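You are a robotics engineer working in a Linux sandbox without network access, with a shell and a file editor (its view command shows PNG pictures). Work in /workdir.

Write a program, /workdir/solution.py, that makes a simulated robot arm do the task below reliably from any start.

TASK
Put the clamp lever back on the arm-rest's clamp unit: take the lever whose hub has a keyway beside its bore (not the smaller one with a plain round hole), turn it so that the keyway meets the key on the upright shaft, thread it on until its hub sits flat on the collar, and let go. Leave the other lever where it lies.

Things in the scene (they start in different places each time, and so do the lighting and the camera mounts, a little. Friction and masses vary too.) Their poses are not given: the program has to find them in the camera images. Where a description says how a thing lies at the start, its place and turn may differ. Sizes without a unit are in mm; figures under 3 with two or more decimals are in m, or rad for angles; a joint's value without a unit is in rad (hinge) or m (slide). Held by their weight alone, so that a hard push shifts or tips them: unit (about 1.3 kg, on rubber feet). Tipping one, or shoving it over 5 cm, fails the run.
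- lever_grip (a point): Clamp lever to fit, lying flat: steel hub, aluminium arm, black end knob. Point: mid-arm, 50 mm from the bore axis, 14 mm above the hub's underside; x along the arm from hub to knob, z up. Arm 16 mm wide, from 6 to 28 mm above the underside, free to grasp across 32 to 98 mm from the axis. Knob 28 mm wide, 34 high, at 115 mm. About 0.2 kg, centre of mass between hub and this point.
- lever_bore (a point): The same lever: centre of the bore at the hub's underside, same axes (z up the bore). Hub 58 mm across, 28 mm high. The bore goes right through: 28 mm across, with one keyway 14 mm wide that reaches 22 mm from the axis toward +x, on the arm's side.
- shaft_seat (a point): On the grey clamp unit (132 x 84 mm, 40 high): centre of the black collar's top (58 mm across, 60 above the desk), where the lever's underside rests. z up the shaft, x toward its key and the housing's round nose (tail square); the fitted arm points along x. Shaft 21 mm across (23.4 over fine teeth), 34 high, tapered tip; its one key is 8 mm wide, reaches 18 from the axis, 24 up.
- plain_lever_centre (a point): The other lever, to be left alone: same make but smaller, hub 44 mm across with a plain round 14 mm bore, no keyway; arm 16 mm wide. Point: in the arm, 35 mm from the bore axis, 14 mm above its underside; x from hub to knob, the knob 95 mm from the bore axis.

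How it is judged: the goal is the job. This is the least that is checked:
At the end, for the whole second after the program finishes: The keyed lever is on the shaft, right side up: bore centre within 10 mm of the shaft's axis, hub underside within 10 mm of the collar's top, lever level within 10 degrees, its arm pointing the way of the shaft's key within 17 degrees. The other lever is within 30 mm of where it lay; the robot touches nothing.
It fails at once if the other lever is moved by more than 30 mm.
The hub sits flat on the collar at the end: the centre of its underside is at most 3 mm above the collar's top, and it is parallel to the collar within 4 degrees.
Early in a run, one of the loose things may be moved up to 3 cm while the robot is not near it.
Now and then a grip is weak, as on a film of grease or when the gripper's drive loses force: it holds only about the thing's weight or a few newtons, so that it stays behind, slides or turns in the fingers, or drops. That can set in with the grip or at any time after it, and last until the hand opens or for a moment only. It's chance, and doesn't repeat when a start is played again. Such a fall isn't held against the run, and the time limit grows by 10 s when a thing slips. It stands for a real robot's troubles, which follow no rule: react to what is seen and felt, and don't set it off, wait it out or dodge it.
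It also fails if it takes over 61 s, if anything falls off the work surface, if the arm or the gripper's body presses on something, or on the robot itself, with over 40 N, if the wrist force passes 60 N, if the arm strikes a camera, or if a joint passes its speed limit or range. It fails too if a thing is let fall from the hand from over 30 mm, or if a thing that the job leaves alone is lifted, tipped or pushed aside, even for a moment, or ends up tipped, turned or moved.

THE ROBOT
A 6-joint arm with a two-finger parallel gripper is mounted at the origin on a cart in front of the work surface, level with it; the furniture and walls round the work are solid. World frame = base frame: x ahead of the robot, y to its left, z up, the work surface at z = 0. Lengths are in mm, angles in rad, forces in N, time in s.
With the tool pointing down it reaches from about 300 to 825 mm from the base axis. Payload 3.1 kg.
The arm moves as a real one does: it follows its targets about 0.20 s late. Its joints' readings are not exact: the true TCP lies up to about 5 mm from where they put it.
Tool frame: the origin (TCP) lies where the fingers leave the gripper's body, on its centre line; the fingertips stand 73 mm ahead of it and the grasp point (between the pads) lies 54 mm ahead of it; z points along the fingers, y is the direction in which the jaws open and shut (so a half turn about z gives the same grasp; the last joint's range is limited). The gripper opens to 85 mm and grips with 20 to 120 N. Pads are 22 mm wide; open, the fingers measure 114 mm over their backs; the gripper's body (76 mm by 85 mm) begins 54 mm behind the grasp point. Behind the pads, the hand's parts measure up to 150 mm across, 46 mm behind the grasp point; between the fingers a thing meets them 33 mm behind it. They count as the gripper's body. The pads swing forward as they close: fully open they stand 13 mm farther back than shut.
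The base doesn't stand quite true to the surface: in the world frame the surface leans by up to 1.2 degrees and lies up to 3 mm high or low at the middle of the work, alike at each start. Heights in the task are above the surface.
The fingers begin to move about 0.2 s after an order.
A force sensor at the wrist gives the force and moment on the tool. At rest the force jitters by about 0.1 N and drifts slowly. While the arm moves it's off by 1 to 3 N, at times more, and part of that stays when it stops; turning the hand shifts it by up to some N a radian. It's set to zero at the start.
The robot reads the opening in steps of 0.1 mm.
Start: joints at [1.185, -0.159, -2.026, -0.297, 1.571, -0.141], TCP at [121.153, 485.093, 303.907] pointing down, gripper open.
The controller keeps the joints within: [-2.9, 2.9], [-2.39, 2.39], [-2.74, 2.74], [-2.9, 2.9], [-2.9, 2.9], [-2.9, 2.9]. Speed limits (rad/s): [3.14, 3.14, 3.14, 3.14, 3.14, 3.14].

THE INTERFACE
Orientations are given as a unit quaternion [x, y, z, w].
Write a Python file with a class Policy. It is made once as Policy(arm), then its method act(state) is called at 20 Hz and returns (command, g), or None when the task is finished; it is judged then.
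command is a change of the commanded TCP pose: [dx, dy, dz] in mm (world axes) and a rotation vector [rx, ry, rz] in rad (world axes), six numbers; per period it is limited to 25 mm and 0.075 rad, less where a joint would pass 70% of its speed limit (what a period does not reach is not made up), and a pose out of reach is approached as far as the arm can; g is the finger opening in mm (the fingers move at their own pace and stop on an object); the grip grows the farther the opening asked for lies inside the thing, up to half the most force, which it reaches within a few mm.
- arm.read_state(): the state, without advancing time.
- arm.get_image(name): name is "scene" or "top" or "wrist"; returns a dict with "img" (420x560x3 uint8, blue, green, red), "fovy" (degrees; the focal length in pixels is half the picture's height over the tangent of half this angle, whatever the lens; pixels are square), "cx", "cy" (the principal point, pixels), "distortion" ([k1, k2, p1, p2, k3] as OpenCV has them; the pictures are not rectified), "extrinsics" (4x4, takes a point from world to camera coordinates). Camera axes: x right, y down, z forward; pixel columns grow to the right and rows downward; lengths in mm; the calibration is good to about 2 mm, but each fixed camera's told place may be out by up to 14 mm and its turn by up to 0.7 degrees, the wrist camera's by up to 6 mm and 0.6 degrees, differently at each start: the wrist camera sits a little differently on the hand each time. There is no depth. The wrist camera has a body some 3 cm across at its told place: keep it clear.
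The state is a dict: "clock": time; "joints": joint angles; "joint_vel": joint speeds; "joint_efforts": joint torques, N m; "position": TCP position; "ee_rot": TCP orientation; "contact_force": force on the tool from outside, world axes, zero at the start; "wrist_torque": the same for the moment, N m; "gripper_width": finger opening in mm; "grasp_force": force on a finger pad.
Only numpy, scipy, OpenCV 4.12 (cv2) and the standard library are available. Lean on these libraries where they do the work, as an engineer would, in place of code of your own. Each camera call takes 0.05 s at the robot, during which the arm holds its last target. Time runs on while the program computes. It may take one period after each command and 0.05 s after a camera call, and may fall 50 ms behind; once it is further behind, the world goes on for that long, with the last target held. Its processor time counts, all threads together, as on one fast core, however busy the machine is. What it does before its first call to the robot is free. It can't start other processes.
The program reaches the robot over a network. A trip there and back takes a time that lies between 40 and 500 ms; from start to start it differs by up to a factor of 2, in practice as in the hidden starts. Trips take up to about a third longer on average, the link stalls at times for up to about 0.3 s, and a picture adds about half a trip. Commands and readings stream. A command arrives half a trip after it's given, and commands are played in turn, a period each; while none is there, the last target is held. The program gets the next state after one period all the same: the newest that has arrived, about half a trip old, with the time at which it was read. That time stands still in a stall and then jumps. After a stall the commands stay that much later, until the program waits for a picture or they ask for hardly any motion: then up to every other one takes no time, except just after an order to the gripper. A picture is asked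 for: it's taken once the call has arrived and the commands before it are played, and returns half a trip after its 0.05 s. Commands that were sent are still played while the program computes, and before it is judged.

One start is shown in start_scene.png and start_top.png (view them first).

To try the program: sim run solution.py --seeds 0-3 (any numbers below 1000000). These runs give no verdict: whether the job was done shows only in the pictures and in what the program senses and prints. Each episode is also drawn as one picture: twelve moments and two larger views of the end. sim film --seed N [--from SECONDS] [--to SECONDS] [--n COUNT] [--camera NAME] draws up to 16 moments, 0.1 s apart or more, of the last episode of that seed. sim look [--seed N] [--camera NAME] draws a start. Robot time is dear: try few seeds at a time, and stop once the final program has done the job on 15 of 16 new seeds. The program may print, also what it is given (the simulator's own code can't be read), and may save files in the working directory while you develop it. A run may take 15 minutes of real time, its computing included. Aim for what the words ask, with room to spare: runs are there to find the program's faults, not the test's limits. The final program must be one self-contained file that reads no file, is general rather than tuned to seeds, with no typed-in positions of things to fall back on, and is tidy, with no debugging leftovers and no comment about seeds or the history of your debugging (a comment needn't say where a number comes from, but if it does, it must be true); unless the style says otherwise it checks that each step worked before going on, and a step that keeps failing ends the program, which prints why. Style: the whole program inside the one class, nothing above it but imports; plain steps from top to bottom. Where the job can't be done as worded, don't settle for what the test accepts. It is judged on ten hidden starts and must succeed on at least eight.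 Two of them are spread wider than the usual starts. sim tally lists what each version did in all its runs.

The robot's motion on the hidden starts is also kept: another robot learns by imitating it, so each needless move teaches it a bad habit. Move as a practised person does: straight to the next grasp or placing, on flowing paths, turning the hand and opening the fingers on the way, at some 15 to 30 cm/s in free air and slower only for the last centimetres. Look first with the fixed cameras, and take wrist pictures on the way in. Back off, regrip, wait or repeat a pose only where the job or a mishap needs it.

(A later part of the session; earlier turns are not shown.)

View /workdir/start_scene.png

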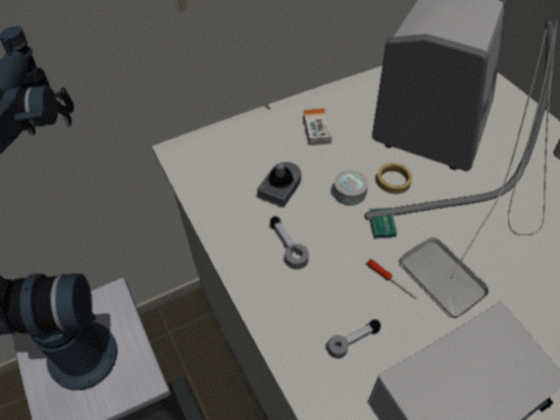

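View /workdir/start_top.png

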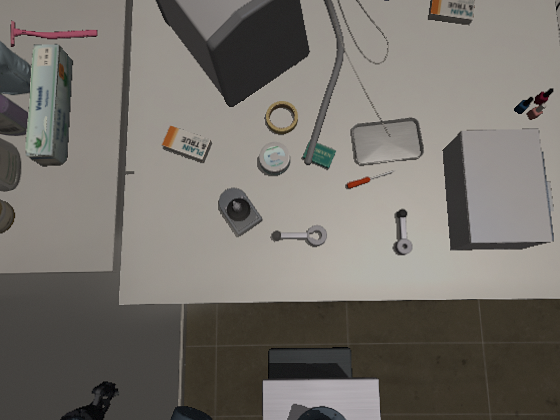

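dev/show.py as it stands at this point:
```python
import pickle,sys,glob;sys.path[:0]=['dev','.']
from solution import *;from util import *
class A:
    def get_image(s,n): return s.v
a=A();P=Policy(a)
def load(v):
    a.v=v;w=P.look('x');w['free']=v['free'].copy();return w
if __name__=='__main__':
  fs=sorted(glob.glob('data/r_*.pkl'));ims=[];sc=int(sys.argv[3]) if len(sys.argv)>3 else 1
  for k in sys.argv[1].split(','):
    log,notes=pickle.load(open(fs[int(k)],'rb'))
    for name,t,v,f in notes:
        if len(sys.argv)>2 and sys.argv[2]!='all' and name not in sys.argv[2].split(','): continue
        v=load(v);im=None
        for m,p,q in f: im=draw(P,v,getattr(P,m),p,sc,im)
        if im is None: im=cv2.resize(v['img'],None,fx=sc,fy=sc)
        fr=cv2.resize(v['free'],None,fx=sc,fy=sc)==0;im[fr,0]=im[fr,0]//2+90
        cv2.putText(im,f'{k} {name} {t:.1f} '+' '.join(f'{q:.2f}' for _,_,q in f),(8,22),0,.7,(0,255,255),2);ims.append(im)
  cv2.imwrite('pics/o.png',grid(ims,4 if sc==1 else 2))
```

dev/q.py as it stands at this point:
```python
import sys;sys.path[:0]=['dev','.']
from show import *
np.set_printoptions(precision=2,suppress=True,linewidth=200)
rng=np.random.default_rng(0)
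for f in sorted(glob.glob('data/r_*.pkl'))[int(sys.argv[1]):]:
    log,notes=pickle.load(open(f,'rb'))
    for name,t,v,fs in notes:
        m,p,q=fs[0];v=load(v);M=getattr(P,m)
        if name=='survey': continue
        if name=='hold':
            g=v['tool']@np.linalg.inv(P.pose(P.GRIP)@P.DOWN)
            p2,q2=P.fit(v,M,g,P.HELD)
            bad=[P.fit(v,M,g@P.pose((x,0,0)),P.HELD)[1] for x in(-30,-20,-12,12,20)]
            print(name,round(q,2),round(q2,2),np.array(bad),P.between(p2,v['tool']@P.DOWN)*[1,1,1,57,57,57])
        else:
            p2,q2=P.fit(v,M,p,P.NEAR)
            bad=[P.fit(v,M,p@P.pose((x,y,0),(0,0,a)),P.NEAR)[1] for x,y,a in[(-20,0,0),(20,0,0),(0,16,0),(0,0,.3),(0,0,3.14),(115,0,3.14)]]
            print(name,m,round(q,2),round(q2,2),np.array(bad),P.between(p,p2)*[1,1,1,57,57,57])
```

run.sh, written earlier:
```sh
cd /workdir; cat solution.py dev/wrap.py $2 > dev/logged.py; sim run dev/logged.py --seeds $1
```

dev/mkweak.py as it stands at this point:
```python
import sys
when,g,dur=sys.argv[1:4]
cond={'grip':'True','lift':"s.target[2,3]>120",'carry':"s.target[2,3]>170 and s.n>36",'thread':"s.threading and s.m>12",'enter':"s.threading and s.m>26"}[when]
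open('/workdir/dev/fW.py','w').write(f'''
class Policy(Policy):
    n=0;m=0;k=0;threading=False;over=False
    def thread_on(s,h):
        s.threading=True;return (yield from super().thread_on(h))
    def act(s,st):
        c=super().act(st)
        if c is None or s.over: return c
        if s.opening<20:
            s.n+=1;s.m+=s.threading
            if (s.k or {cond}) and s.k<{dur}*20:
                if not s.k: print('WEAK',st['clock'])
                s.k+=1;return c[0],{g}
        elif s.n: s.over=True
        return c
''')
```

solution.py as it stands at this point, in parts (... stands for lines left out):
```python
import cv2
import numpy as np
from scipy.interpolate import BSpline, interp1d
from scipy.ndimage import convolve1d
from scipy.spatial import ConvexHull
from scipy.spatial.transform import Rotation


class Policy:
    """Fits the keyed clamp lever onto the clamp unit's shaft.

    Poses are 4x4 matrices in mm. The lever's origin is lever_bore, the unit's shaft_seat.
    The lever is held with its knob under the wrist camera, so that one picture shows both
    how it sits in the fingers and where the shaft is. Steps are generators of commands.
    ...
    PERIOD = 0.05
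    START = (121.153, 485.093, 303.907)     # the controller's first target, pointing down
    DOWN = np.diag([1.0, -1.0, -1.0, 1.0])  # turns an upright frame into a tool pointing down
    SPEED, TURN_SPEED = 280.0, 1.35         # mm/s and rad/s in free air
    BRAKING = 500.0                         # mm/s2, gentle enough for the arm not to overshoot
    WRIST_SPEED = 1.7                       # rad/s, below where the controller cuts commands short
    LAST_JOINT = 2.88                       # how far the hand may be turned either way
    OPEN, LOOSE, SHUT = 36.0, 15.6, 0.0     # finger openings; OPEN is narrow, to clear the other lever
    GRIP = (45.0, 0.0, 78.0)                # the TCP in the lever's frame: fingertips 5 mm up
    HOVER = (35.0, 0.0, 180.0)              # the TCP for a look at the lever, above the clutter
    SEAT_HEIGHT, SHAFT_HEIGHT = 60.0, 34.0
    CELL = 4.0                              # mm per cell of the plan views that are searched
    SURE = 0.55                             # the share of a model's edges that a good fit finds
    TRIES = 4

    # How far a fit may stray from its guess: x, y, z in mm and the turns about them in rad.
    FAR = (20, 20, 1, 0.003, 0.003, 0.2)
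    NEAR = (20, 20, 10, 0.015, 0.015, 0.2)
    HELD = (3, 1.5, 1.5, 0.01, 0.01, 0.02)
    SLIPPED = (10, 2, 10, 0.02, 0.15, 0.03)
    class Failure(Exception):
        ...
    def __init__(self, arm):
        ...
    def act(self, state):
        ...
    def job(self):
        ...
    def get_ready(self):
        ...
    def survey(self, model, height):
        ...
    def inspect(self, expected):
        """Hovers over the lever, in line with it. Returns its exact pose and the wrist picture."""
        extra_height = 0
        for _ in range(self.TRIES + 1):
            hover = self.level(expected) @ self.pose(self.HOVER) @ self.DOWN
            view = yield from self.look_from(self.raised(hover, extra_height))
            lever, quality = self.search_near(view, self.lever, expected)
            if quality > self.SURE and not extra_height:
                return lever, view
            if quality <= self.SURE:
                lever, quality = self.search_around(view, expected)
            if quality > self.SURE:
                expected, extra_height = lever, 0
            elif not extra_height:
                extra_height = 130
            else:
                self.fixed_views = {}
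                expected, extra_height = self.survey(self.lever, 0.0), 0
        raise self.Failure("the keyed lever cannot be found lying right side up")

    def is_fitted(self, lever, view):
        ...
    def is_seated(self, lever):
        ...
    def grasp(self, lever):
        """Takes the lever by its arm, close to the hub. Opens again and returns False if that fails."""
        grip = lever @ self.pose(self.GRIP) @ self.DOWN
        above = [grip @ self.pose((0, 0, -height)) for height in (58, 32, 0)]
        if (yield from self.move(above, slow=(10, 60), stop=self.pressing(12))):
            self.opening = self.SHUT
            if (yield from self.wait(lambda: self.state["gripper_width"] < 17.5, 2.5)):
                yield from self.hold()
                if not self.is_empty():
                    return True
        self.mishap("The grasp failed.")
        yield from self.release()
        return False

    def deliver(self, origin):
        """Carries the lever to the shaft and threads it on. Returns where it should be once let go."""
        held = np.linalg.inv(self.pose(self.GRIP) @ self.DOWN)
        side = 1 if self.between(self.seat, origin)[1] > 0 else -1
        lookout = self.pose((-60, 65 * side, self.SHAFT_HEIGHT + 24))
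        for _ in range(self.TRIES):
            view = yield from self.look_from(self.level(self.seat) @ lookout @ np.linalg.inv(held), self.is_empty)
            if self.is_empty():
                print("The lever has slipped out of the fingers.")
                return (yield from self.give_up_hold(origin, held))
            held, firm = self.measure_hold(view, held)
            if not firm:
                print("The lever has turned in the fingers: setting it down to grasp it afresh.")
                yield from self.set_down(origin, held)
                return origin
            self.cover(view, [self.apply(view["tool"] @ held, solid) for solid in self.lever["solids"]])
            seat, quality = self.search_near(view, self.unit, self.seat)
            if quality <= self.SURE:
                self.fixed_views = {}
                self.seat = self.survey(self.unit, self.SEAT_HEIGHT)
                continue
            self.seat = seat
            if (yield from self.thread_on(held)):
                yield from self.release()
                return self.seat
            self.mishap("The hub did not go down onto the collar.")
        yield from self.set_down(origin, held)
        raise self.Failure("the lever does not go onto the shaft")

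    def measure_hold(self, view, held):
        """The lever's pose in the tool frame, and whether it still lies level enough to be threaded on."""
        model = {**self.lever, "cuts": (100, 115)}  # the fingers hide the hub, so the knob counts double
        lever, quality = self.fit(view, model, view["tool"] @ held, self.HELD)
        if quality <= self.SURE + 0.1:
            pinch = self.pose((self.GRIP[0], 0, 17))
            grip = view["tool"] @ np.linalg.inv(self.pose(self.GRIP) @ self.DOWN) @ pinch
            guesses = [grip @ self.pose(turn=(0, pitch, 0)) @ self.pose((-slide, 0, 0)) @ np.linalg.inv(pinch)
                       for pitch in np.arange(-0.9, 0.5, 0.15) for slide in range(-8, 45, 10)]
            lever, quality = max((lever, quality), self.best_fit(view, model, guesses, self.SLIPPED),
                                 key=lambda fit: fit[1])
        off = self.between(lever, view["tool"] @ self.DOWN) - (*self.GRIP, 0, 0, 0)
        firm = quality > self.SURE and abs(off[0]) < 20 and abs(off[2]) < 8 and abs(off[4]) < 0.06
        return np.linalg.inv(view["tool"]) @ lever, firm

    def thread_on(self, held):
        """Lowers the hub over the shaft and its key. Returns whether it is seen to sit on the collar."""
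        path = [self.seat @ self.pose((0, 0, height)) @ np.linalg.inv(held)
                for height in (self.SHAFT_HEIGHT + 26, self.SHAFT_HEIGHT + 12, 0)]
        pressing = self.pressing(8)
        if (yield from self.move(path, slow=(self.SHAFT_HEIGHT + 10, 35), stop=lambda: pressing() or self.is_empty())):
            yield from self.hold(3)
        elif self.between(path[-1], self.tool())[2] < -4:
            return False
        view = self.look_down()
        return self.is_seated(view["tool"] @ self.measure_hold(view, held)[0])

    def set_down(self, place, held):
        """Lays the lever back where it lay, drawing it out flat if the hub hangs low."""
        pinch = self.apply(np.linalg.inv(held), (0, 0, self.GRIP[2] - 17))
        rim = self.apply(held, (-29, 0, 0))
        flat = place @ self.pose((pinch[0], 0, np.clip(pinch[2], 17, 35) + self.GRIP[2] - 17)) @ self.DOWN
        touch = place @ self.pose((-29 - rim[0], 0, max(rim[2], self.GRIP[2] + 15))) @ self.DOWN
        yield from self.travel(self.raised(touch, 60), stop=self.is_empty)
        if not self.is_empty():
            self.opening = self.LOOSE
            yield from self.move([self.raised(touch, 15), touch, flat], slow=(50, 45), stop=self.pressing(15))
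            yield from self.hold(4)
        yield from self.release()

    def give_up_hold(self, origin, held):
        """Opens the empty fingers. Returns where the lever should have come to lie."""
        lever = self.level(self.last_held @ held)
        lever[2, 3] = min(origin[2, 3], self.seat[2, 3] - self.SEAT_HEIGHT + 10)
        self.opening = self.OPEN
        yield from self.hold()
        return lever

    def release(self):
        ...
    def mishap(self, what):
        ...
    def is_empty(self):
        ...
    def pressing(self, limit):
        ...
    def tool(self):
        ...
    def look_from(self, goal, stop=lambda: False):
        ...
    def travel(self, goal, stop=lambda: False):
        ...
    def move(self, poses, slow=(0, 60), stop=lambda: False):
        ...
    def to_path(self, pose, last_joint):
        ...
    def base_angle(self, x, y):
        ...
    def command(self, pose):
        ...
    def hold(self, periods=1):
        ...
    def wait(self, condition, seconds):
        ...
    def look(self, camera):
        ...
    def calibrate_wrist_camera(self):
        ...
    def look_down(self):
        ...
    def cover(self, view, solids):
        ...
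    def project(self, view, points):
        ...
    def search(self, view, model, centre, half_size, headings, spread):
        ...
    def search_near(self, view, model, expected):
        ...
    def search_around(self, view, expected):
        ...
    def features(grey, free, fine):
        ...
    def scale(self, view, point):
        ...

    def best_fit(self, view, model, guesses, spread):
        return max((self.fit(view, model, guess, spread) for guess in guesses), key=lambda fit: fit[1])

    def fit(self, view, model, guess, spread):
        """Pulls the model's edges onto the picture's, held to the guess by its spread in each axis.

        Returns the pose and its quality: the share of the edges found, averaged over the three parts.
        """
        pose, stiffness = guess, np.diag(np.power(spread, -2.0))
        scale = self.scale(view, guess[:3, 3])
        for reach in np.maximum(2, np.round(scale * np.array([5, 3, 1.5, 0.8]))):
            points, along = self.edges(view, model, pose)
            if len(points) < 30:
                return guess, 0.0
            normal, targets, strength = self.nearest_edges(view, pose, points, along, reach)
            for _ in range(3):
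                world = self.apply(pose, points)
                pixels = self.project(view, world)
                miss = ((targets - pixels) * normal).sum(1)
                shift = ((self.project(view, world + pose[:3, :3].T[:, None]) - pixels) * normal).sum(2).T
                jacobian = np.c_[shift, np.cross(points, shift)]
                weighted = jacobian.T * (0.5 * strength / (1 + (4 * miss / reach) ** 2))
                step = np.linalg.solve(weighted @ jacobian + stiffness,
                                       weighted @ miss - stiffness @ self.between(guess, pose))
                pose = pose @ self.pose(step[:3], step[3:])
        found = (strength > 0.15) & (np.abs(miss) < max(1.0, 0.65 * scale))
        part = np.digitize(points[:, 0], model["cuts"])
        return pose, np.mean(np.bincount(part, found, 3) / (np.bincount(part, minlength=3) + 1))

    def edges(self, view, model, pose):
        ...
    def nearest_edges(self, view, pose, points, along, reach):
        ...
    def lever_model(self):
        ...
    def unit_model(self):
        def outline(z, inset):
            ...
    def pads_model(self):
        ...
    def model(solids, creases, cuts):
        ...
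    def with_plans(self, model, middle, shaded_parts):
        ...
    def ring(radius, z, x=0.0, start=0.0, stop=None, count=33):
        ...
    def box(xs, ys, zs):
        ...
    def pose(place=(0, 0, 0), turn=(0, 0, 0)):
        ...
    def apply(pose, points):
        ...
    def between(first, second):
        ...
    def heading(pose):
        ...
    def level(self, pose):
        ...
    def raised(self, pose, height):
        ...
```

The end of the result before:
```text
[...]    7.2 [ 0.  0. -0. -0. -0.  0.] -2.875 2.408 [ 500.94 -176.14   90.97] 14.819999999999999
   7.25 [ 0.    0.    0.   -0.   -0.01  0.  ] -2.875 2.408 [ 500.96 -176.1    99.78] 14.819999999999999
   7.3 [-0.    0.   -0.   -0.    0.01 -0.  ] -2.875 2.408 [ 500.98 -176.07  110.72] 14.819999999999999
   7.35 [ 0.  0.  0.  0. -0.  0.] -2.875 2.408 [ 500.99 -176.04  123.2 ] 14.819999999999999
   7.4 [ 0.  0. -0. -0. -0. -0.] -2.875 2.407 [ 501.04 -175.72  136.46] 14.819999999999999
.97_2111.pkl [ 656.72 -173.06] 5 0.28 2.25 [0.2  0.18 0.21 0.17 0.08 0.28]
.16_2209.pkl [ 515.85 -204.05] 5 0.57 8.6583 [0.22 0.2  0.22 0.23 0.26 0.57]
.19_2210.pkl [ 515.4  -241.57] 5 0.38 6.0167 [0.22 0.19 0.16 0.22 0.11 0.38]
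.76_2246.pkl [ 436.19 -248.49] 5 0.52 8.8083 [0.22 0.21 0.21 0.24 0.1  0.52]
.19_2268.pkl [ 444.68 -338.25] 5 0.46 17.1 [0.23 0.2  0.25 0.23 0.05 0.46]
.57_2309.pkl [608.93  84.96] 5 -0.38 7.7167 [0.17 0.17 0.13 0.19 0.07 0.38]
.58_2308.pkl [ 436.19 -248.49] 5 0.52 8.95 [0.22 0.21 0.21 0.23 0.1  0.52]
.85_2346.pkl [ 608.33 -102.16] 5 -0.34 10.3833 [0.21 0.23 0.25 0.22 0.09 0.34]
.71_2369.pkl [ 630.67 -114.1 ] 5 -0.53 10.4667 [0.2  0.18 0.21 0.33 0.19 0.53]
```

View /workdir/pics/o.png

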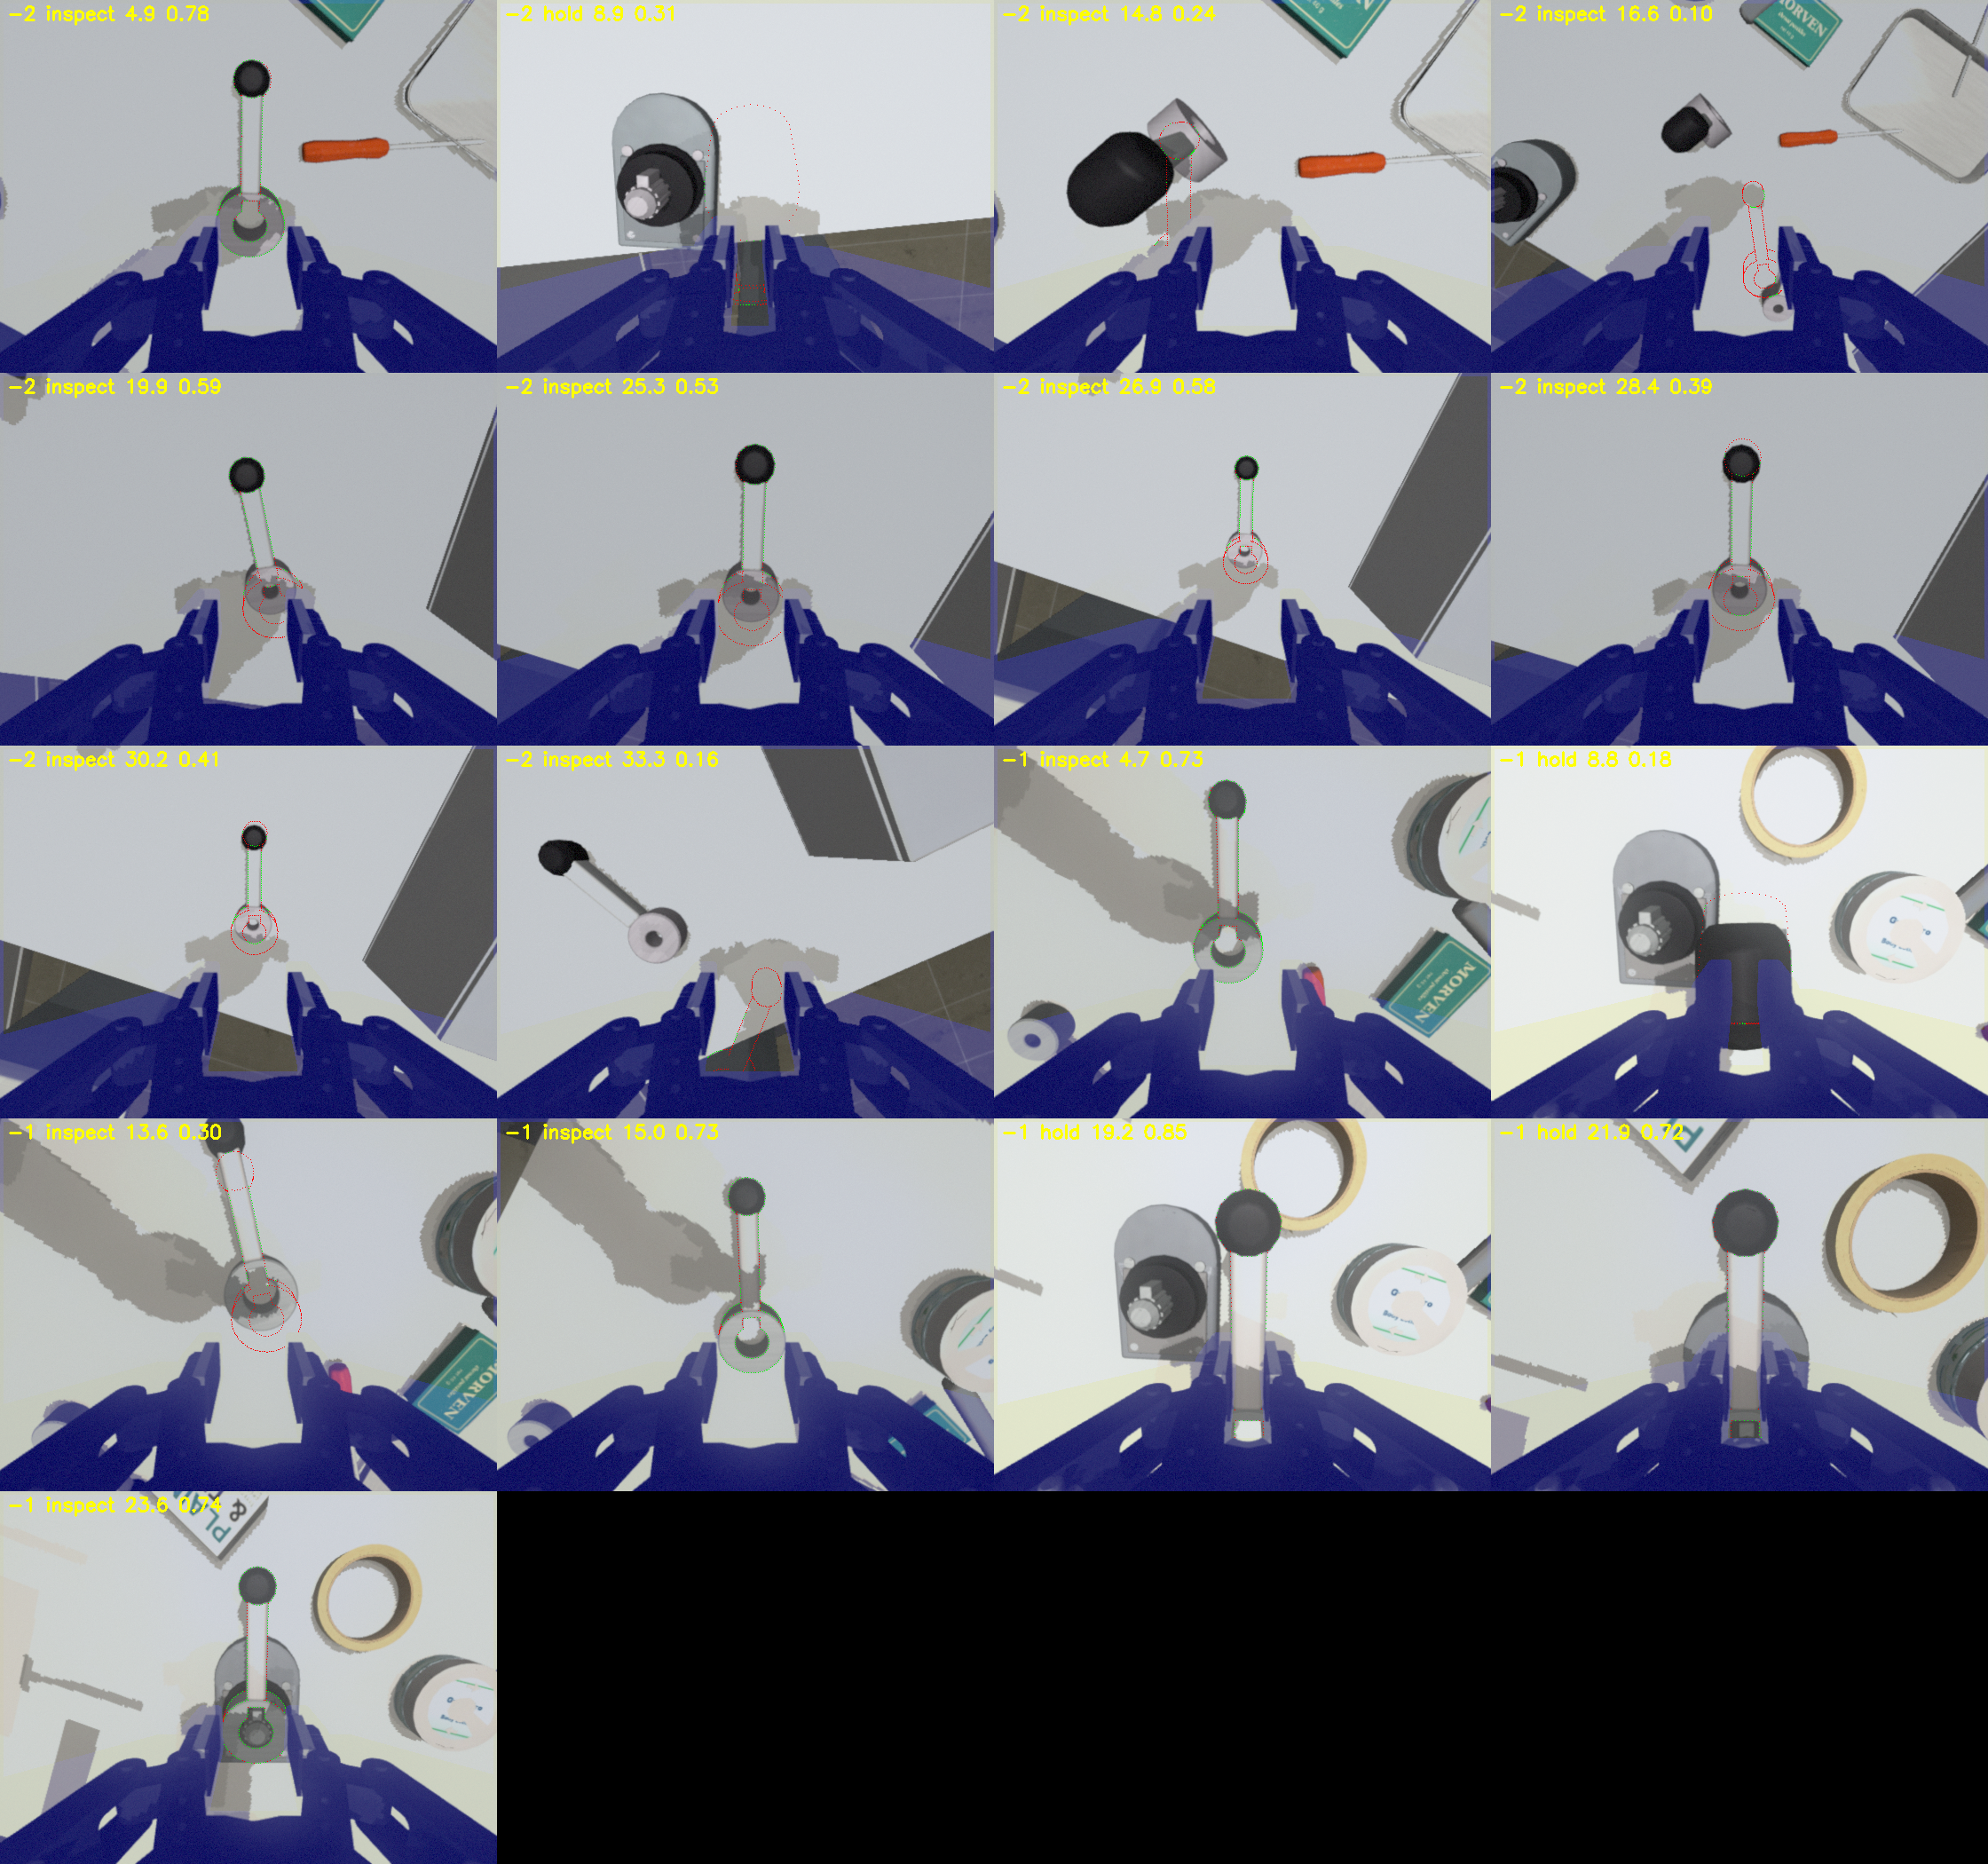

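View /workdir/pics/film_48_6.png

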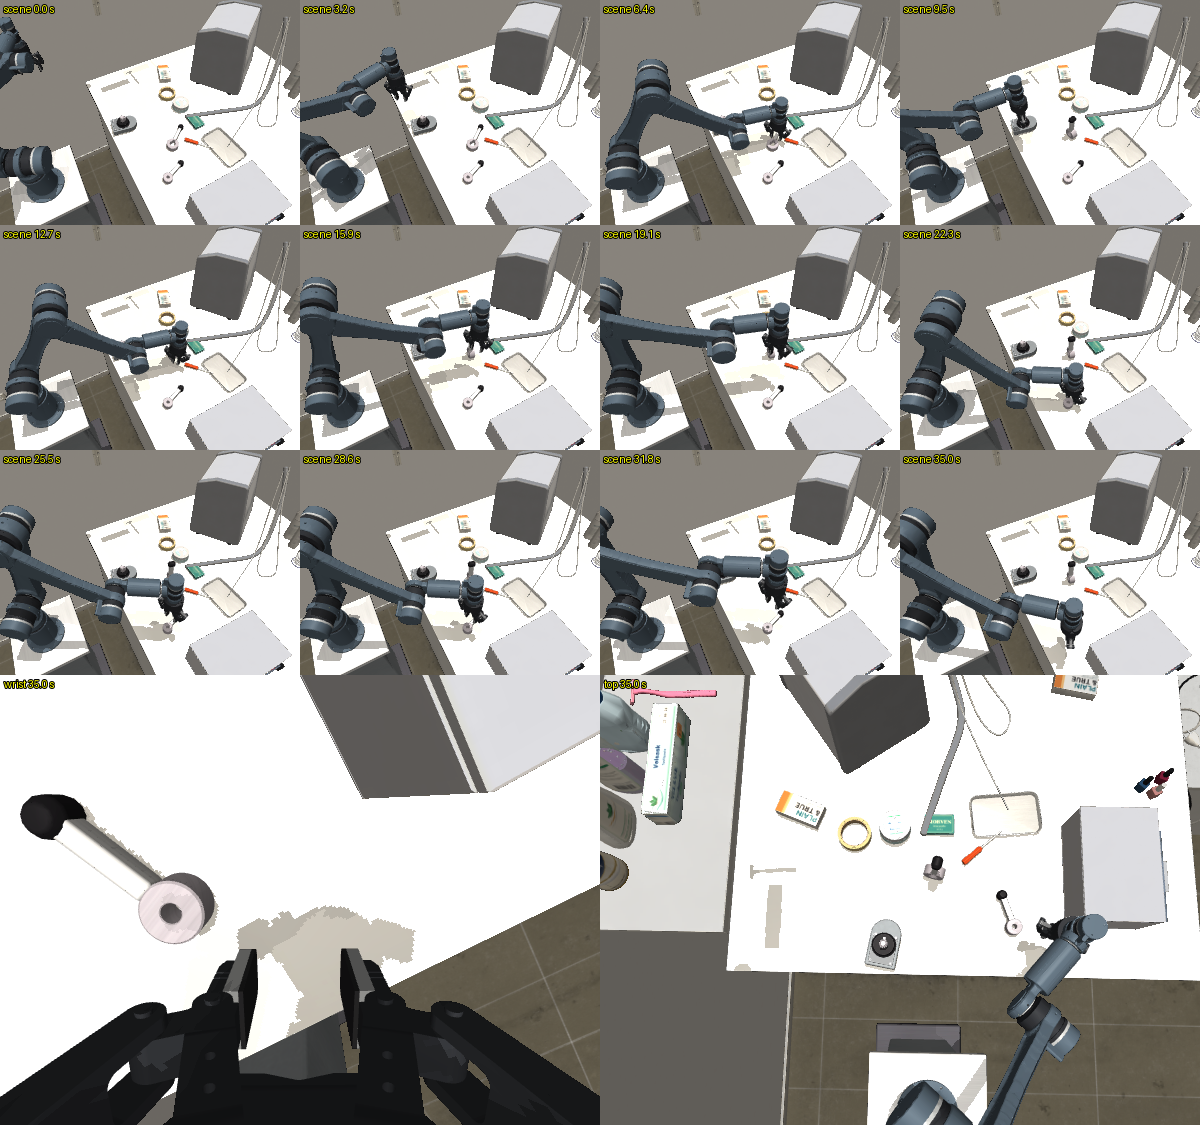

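```bash
cd /workdir; cat > dev/tq.py <<'E'
import sys;sys.path[:0]=['dev','.']
from show import *
np.set_printoptions(precision=2,suppress=True,linewidth=250)
fs=sorted(glob.glob('data/r_*.pkl'))
W,H=1500,260;ims=np.full((H*4,W,3),255,np.uint8)
for k,f in enumerate(fs):
    log,notes=pickle.load(open(f,'rb'))
    i=next(i for i,(s,T,g) in enumerate(log) if s['gripper_width']<17)
    def tq(s): return Rotation.from_quat(s['ee_rot']).inv().apply(s['wrist_torque'])
    t0=tq(log[i-5][0]);f0=log[i-5][0]['contact_force'];z0=log[i][0]['position'][2]
    col=(0,0,255) if k-len(fs) in eval(sys.argv[1]) else (150,150,150)
    seg=log[i:i+75]
    for r,(fn,sc) in enumerate([(lambda s:(tq(s)-t0)[1],600),(lambda s:(s['contact_force']-f0)[2],25),(lambda s:s['position'][2]-z0-60,1.5),(lambda s:s['gripper_width']-15,60)]):
        p=np.array([((s['clock']-log[i][0]['clock'])*380,H*r+H/2-np.clip(fn(s)*sc,-H/2,H/2)) for s,_,_ in seg]).astype(np.int32)
        cv2.polylines(ims,[p],False,col,1+(col[0]==0));cv2.line(ims,(0,H*r+H//2),(W,H*r+H//2),(255,0,0))
cv2.imwrite('pics/o.png',ims)
E
python3 dev/tq.py "(-1,-2)"; sim film --seed 9 --from 7.4 --to 12.6 --n 16 --camera scene
```

View /workdir/pics/o.png

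```text
picture: /workdir/pics/part_1_9.png
```

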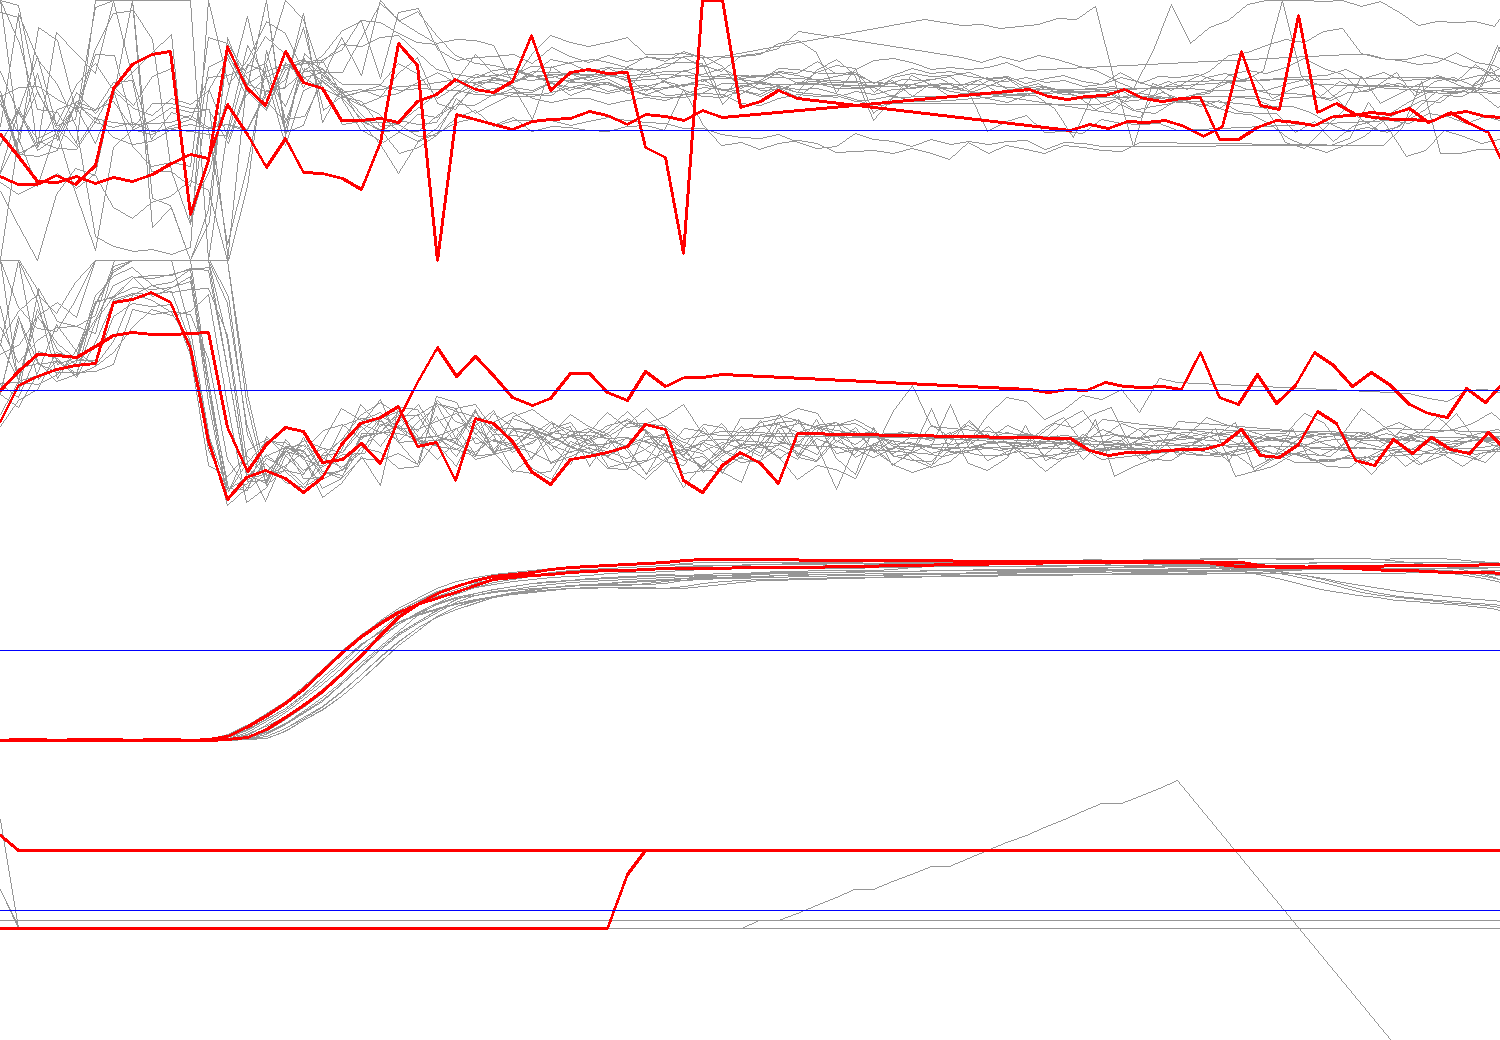

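```bash
cd /workdir; python3 - <<'E'
s=open('solution.py').read()
s=s.replace("""        return pose, np.mean(np.bincount(part, found, 3) / (np.bincount(part, minlength=3) + 1))
""","""        return pose, hmean((np.bincount(part, found, 3) + 0.1) / (np.bincount(part, minlength=3) + 1))
""").replace("from scipy.spatial.transform import Rotation\n","from scipy.spatial.transform import Rotation\nfrom scipy.stats import hmean\n")
s=s.replace("the share of the edges found, averaged over the three parts.","the share of the edges found, low if any one part is missing.")
s=s.replace("hmean((np.bincount(part, found, 3) + 0.1) / (np.bincount(part, minlength=3) + 1))","3 / np.sum((np.bincount(part, minlength=3) + 1) / (np.bincount(part, found, 3) + 0.1))").replace("from scipy.stats import hmean\n","")
a=s.index("            self.opening = self.SHUT\n");b=s.index('        self.mishap("The grasp failed.")')
s=s[:a]+'''            for self.opening in (26, 24, 22, 20, 18, 16, 14):  # gently, as a skewed lever would jolt the wrist
                yield from self.hold()
            self.opening = self.SHUT
            yield from self.wait(lambda: self.state["grasp_force"] > 30 or self.is_empty(), 1.8)
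            if self.state["grasp_force"] > 30 and 10 < self.state["gripper_width"] < 18:
                return True
'''+s[b:]
s=s.replace("self.SHAFT_HEIGHT + 24))","self.SHAFT_HEIGHT + 50))")
s=s.replace('''        off = self.between(lever, view["tool"] @ self.DOWN) - (*self.GRIP, 0, 0, 0)
        firm = quality > self.SURE and abs(off[0]) < 20 and abs(off[2]) < 8 and abs(off[4]) < 0.06
''','''        if quality <= self.SURE:
            return self.slipped(-1.3, 48), False  # out of sight: it dangles from its knob
        off = self.between(lever, view["tool"] @ self.DOWN) - (*self.GRIP, 0, 0, 0)
        firm = abs(off[0]) < 20 and abs(off[2]) < 8 and abs(off[4]) < 0.06
''')
a=s.index("            pinch = self.pose((self.GRIP[0], 0, 17))");b=s.index("            lever, quality = max((lever, quality)")
s=s[:a]+'''            guesses = [view["tool"] @ self.slipped(pitch, slide)
                       for pitch in np.arange(-0.9, 0.5, 0.15) for slide in range(-8, 45, 10)]
'''+s[b:]
s=s.replace('''    def thread_on(self''','''    def slipped(self, pitch, slide):
        """The lever in the tool frame, once it has swung about the pads and slid along between them."""
        pinch = self.pose((0, 0, self.GRIP[2] - self.ARM_HEIGHT)) @ self.DOWN
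        return pinch @ self.pose(turn=(0, pitch, 0)) @ self.pose((-self.GRIP[0] - slide, 0, -self.ARM_HEIGHT))

    def thread_on(self''')
s=s.replace("        held = np.linalg.inv(self.pose(self.GRIP) @ self.DOWN)\n        side","        held = self.slipped(0, 0)\n        side")
s=s.replace("    SEAT_HEIGHT, SHAFT_HEIGHT = 60.0, 34.0","    SEAT_HEIGHT, SHAFT_HEIGHT, ARM_HEIGHT = 60.0, 34.0, 17.0")
a=s.index("    def set_down");b=s.index("    def give_up_hold")
s=s[:a]+'''    def set_down(self, place, held):
        """Lays the lever back where it lay, swinging it down about the hub's rim if it hangs."""
        reach, rim = self.GRIP[2] - self.ARM_HEIGHT, np.array([-29, 0, 0])
        pinch = self.apply(np.linalg.inv(held), (0, 0, reach)).clip((0, 0, self.ARM_HEIGHT), (115, 0, 30))
        pitch = min(np.arctan2(held[2, 0], held[0, 0]), 0)
        arc = [place @ self.pose(self.apply(self.pose(rim, (0, angle, 0)), pinch - rim) + (0, 0, reach)) @ self.DOWN
               for angle in np.linspace(pitch, 0, 6)]
        if (yield from self.travel(self.raised(arc[0], 45), stop=self.is_empty)):
            self.opening = self.LOOSE
            yield from self.move([self.raised(arc[0], 10), *arc], slow=(200, 60), stop=self.pressing(20))
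            yield from self.hold(4)
        yield from self.release()

'''+s[b:]
open('solution.py','w').write(s)
w=open('dev/mkweak.py').read().replace("s.k+=1;return c[0],{g}","s.k+=1;return c[0],max(c[1],{g})").replace("if s.opening<20:","if s.opening<16:");open('dev/mkweak.py','w').write(w)
E
python3 dev/q.py 0 | cut -c1-60 > /tmp/q.txt; python3 - <<'E'
import re,numpy as np
r={}
for l in open('/tmp/q.txt'):
    k=' '.join(re.findall('[a-z_]{3,}',l));n=[float(x) for x in re.findall(r'-?\d+\.\d*',l.split(']')[0])]
    r.setdefault(k,[]).append((n[1],max(n[2:5])))
for k,v in r.items(): v=np.array(v);print(k,np.sort(v[:,0])[:16],'bad',np.sort(v[:,1])[-4:])
E
bash dev/run.sh 8 dev/fE.py| grep -v -e drawn -e survey -e pads;  bash dev/run.sh 14-25 | grep -v -e drawn -e survey -e pads -e printed -e deliver -e is_fitted
```

```text
inspect lever [0.   0.   0.05 0.09 0.1  0.18 0.19 0.21 0.22 0.32 0.63 0.64 0.64 0.65
 0.66 0.66] bad [0.21 0.22 0.24 0.61]
hold [0.01 0.16 0.28 0.33 0.61 0.61 0.63 0.63 0.63 0.65 0.65 0.65 0.65 0.66
 0.66 0.67] bad [0.25 0.26 0.28 0.29]
deliver unit [0.24 0.74 0.82 0.87 0.88 0.89 0.9  0.91 0.91 0.92 0.92 0.92 0.93 0.93
 0.93 0.93] bad [0.18 0.18 0.18 0.18]
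is_fitted unit [0.9  0.92 0.93 0.94 0.95 0.95 0.95 0.95 0.96 0.96 0.96 0.96 0.97 0.97
 0.97 0.97] bad [0.19 0.23 0.24 0.27]
search_around lever [0.07 0.08 0.12 0.19 0.22 0.32 0.62 0.78] bad [0.12 0.12 0.13 0.15]
seed 8: ran (15.14 s, 0.6 s of it while the program computed)
  peaks (forces smoothed over 0.04 s; joint_speed as a share of its limit): {'wrist_N': 6.48, 'joint_speed': 0.38}
  printed:
    4.49 inspect lever [622.5  94.4  -4.6] [  -0.    -0.1 -121.9] q0.73 
    width 15.079999999999998 True
    9.16 hold lever [458.3 136.3 142. ] [-0.1  0.1 21.7] q0.80 tcp-in-lever [41.8  0.  78.   0.   0.1 -0.1] True
    9.16 deliver unit [476.3 227.   53.6] [-0.8  0.8 22.8] q0.93 
    11.98 hold lever [476.9 227.5  54.7] [-0.9  0.7 22.7] q0.82 tcp-in-lever [41.8 -0.2 78.2  0.1  0.1 -0.1] True
         seated True [ 0.8  0.2  1.2 -0.1 -0.1 -0.1] F [-3.7  3.5  5.5]
    13.70 inspect lever [477.  226.8  53.4] [-0.5  0.5 22.8] q0.74 
    13.70 is_fitted unit [476.  226.1  54.4] [-0.5  0.4 22.6] q0.97 
         seated True [ 1.2  0.3 -1.  -0.   0.1  0.3] F [-2.1  4.1 -0.1]
    The lever is on the shaft, flat on the collar.
1 run
seed 14: ran (20.29 s, 0.62 s of it while the program computed)
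  peaks (forces smoothed over 0.04 s; joint_speed as a share of its limit): {'wrist_N': 4.06, 'joint_speed': 0.21}
    5.07 inspect lever [597.  -80.5  -1.4] [ 0.4 -0.4 -7. ] q0.83 
    The lever has slipped out of the fingers.
    9.62 inspect lever [596.8 -79.8  -1.5] [-0.  -0.3 -6.8] q0.74 
    13.89 hold lever [621.5 145.  141.9] [ 0.5  0.1 29. ] q0.86 tcp-in-lever [44.9  0.3 79.4 -0.  -0.2 -0.3] True
    16.78 hold lever [631.8 221.8  53.4] [-0.3  0.4 28.2] q0.84 tcp-in-lever [45.   0.1 79.6 -0.  -0.2 -0.1] True
         seated True [-0.1  0.4  0.3 -0.  -0.  -0.2] F [-0.2  0.4 -2.2]
    18.77 inspect lever [631.6 222.2  52.5] [-0.2  0.3 28.3] q0.87 
         seated True [ 0.3  1.1 -0.6  0.  -0.1 -0.3] F [-0.2  0.5  0.4]
    The lever is on the shaft, flat on the collar.
seed 15: ran (13.99 s, 0.6 s of it while the program computed)
  peaks (forces smoothed over 0.04 s; joint_speed as a share of its limit): {'wrist_N': 12.38, 'joint_speed': 0.28}
    4.08 inspect lever [490.8  61.   -9.1] [  0.1   0.6 -57.2] q0.57 
    8.00 hold lever [549.2 231.1 145.9] [  0.1  -0.4 -36.7] q0.78 tcp-in-lever [43.3  0.7 73.2 -0.2  0.7 -0.8] True
    10.78 hold lever [637.9 251.9  54.4] [ -0.8   0.2 -36.7] q0.71 tcp-in-lever [43.3  1.1 72.3 -0.3  0.7 -1.1] True
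         seated True [ 0.  -0.4  1.3  0.1 -0.   0.2] F [ 0.6 -3.5 -2.3]
    12.54 inspect lever [637.7 254.2  54.1] [ -0.3   0.4 -37.2] q0.69 
         seated True [-2.   2.  -0.5  0.2  0.2 -0.6] F [ 0.6 -3.6  0.2]
    The lever is on the shaft, flat on the collar.
seed 16: ran (16.07 s, 0.6 s of it while the program computed)
  peaks (forces smoothed over 0.04 s; joint_speed as a share of its limit): {'wrist_N': 7.47, 'joint_speed': 0.29}
    5.35 inspect lever [ 530.7 -155.4   -0. ] [  -0.2   -0.2 -115.7] q0.81 
    9.95 hold lever [419.8 211.5 142.3] [  0.    0.2 -14.5] q0.77 tcp-in-lever [44.8 -0.1 76.8 -0.   0.2  0.1] True
    12.81 hold lever [501.9 276.9  53.8] [ -0.9   0.3 -12.3] q0.84 tcp-in-lever [44.5 -0.  77.8 -0.   0.2 -0.1] True
         seated True [ 0.7  0.8  1.   0.2 -0.1  0.2] F [-5.6  1.9  6.8]
    14.61 inspect lever [501.8 277.   53.3] [ -0.3   0.6 -12.2] q0.60 
         seated True [ 0.8  0.9 -0.3  0.8  0.3  0.4] F [-3.4  3.  -0. ]
    The lever is on the shaft, flat on the collar.
seed 17: ran (15.76 s, 0.61 s of it while the program computed)
  peaks (forces smoothed over 0.04 s; joint_speed as a share of its limit): {'wrist_N': 4.14, 'joint_speed': 0.47}
    4.51 inspect lever [562.4 -90.3  -1.8] [ -0.1  -0.2 154.7] q0.88 
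    9.60 hold lever [539.9 102.6 139.7] [ 0.2  0.6 -6.6] q0.83 tcp-in-lever [45.  -0.5 78.5  0.1 -0.1 -0.2] True
    12.50 hold lever [645.1 171.6  54.1] [ -1.1   0.3 -11. ] q0.81 tcp-in-lever [45.  -0.3 78.7  0.1 -0.2 -0.4] True
         seated True [0.1 0.1 0.8 0.  0.  0.2] F [ 1.6 -1.7  0.3]
    14.29 inspect lever [644.9 171.2  53.6] [ -0.6   0.6 -10.8] q0.73 
         seated True [ 0.4 -0.5 -0.9  0.5  0.6  0.2] F [ 2.3 -1.1  0.5]
    The lever is on the shaft, flat on the collar.
seed 18: ran (15.21 s, 0.6 s of it while the program computed)
  peaks (forces smoothed over 0.04 s; joint_speed as a share of its limit): {'wrist_N': 3.99, 'joint_speed': 0.52}
    4.87 inspect lever [ 548.5 -166.5   -0.5] [ 0.2  0.6 40.2] q0.85 
    9.03 hold lever [500.5 112.9 141.2] [ -0.    0.4 -32.2] q0.73 tcp-in-lever [45.1 -0.  78.3  0.  -0.   0.5] True
    11.91 hold lever [599.1 127.2  54.9] [ -0.9  -0.3 -34.1] q0.85 tcp-in-lever [45.2  0.1 78.6 -0.   0.   0.2] True
         seated True [-0.1  0.4  0.7  0.1 -0.1  0.2] F [3.2 0.2 0.9]
    13.73 inspect lever [599.2 127.6  55.7] [ -0.3   0.1 -33.9] q0.78 
         seated True [ 0.5  0.   0.5  0.8  0.4 -0.1] F [ 3.7  0.6 -0.1]
    The lever is on the shaft, flat on the collar.
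seed 19: ran (16.23 s, 0.58 s of it while the program computed)
  peaks (forces smoothed over 0.04 s; joint_speed as a share of its limit): {'wrist_N': 3.73, 'joint_speed': 0.32}
    5.64 inspect lever [ 655.4 -130.1   -1.7] [  -0.2   -0.2 -155.5] q0.68 
    10.33 hold lever [498.6 255.6 141.4] [  0.2   0.5 -37.2] q0.69 tcp-in-lever [45.9  0.4 78.6 -0.1  0.1 -0.1] True
    12.98 hold lever [550.4 263.4  53.3] [ -0.7  -0.5 -36.1] q0.68 tcp-in-lever [46.   0.3 78.8 -0.1  0.2  0.1] True
         seated True [-0.   0.5  0.5  0.  -0.1 -0.3] F [-0.1 -1.7 -0.5]
    14.78 inspect lever [551.1 263.6  52.8] [ -0.4   0.2 -36.5] q0.74 
         seated True [ 0.2  1.2  0.2  0.6  1.  -0.8] F [ 0.1 -1.7  0.2]
    The lever is on the shaft, flat on the collar.
seed 20: ran (15.58 s, 0.61 s of it while the program computed)
  peaks (forces smoothed over 0.04 s; joint_speed as a share of its limit): {'wrist_N': 12.87, 'joint_speed': 0.52}
    4.95 inspect lever [ 500.3 -197.1    1.2] [ 0.3 -0.1 85.9] q0.70 
    9.35 hold lever [465.1 127.5 141.1] [0.1 0.1 3.2] q0.84 tcp-in-lever [44.6  0.  78.  -0.   0.2 -0.1] True
    12.27 hold lever [531.9 209.2  55.9] [-0.5  0.2  1.6] q0.85 tcp-in-lever [44.4  0.1 80.1 -0.   0.1 -0.3] True
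         seated True [ 2.6  0.7  1.9  0.1 -0.4  0.1] F [ 4.9 -3.3 11.1]
    14.11 inspect lever [531.2 209.5  54.1] [0.  0.1 1.8] q0.69 
         seated True [ 2.2  1.4 -0.3  0.1 -0.2  0.6] F [ 5.6 -2.2  0.1]
    The lever is on the shaft, flat on the collar.
seed 21: ran (15.93 s, 0.6 s of it while the program computed)
  peaks (forces smoothed over 0.04 s; joint_speed as a share of its limit): {'wrist_N': 6.03, 'joint_speed': 0.21}
    5.10 inspect lever [599.1 -50.3  -2.3] [ -0.7   0.4 -41.8] q0.68 
    9.47 hold lever [517.2 204.7 142.5] [ -0.    0.2 -33.1] q0.79 tcp-in-lever [45.   0.6 78.1 -0.1 -0.  -0.3] True
    12.46 hold lever [607.4 217.7  53.8] [ -1.1  -0.1 -33. ] q0.72 tcp-in-lever [45.   0.6 78.3 -0.1 -0.  -0.3] True
         seated True [ 0.5  0.8  1.5  0.2 -0.   0.1] F [ 0.  -2.9  5. ]
    14.43 inspect lever [607.4 218.1  53.1] [ -0.4   0.3 -33.1] q0.73 
         seated True [-0.   1.4 -0.9  0.2  0.6  0.1] F [-0.6 -2.2  0.2]
    The lever is on the shaft, flat on the collar.
seed 22: ran (17.36 s, 0.62 s of it while the program computed)
  peaks (forces smoothed over 0.04 s; joint_speed as a share of its limit): {'wrist_N': 4.95, 'joint_speed': 0.35}
    5.68 inspect lever [526.3 -61.8  -1.7] [   0.6   -0.1 -149.3] q0.76 
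    10.93 hold lever [461.7 142.  140.4] [-0.3  0.1  6.5] q0.76 tcp-in-lever [45.4 -0.2 78.2 -0.   0.2 -0.3] True
    13.90 hold lever [514.2 225.1  54.4] [-1.   0.3 12.3] q0.69 tcp-in-lever [45.4 -0.3 78.4  0.1  0.1 -0.4] True
         seated True [ 0.3  0.4  0.8 -0.1 -0.   0. ] F [-1.2  1.4  2.5]
    15.85 inspect lever [514.9 225.2  52.4] [-0.4 -0.1 12.4] q0.67 
         seated True [ 0.9  1.1 -1.7  0.1  0.   0. ] F [-0.2  1.6  0.2]
    The lever is on the shaft, flat on the collar.
seed 23: ran (17.61 s, 0.58 s of it while the program computed)
  peaks (forces smoothed over 0.04 s; joint_speed as a share of its limit): {'wrist_N': 5.78, 'joint_speed': 0.39}
    6.51 inspect lever [ 617.9 -173.8   -0.4] [  0.8   0.2 179.6] q0.87 
    11.53 hold lever [496.1 207.8 141.4] [ -0.4  -0.1 -34.8] q0.75 tcp-in-lever [44.3 -0.2 78.3  0.   0.   0.2] True
    14.32 hold lever [563.4 238.9  54.2] [ -1.1  -0.  -31.4] q0.84 tcp-in-lever [44.3 -0.1 78.4  0.   0.   0.3] True
         seated True [ 0.   0.8  1.3  0.2 -0.  -0.1] F [-5.5 -7.   2.9]
    16.13 inspect lever [563.1 239.7  53.3] [ -0.4   0.2 -31.5] q0.73 
         seated True [-0.4  1.6  0.1  0.2  0.3  0.2] F [-4.9 -6.5  0.3]
    The lever is on the shaft, flat on the collar.
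seed 24: ran (16.67 s, 0.88 s of it while the program computed)
  peaks (forces smoothed over 0.04 s; joint_speed as a share of its limit): {'wrist_N': 4.21, 'joint_speed': 0.27}
    4.79 inspect lever [ 437.5 -162.6    8.9] [ -0.7  -0.  -40.9] q0.17 
    4.79 search_around lever [ 444.4 -165.9    1.4] [  0.    0.3 -40.6] q0.63 
    6.12 inspect lever [ 444.5 -165.5    0.4] [  0.    0.4 -40.6] q0.81 
    10.51 hold lever [486.1 122.6 142. ] [0.3 0.1 1.5] q0.87 tcp-in-lever [45.7  0.7 78.2 -0.2  0.1 -1. ] True
    13.36 hold lever [559.9 180.3  54.5] [-0.7  0.3 -0.1] q0.80 tcp-in-lever [45.7 -0.3 78.6 -0.   0.1 -0.5] True
         seated True [ 0.3  1.5  0.6 -0.1 -0.1 -0.5] F [0.9 1.4 2. ]
    15.20 inspect lever [560.1 180.6  53.6] [-0.3  0.4  0. ] q0.65 
         seated True [ 0.5  2.  -0.7  0.5  0.3 -0.5] F [2.3 1.5 0.4]
    The lever is on the shaft, flat on the collar.
seed 25: ran (15.72 s, 0.59 s of it while the program computed)
  peaks (forces smoothed over 0.04 s; joint_speed as a share of its limit): {'wrist_N': 3.96, 'joint_speed': 0.27}
    5.03 inspect lever [ 406.8 -219.    -0. ] [  0.5   0.1 -36.3] q0.58 
    9.55 hold lever [404.8 131.  140.8] [  0.3   0.3 -11.1] q0.90 tcp-in-lever [46.4 -0.2 77.4 -0.1  0.3 -0.5] True
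    12.43 hold lever [480.1 211.8  54.3] [ -0.6   0.  -10.8] q0.81 tcp-in-lever [46.5 -0.2 77.6 -0.1  0.5 -0.5] True
         seated True [-0.   0.2  0.3 -0.  -0.1 -0. ] F [ 0.1  0.2 -1.8]
    14.25 inspect lever [480.6 212.4  52.5] [ -0.1  -0.1 -10.7] q0.73 
         seated True [ 0.4  1.5 -1.7  0.4  0.2 -0.1] F [0.2 1.  0.7]
    The lever is on the shaft, flat on the collar.
12 run
```

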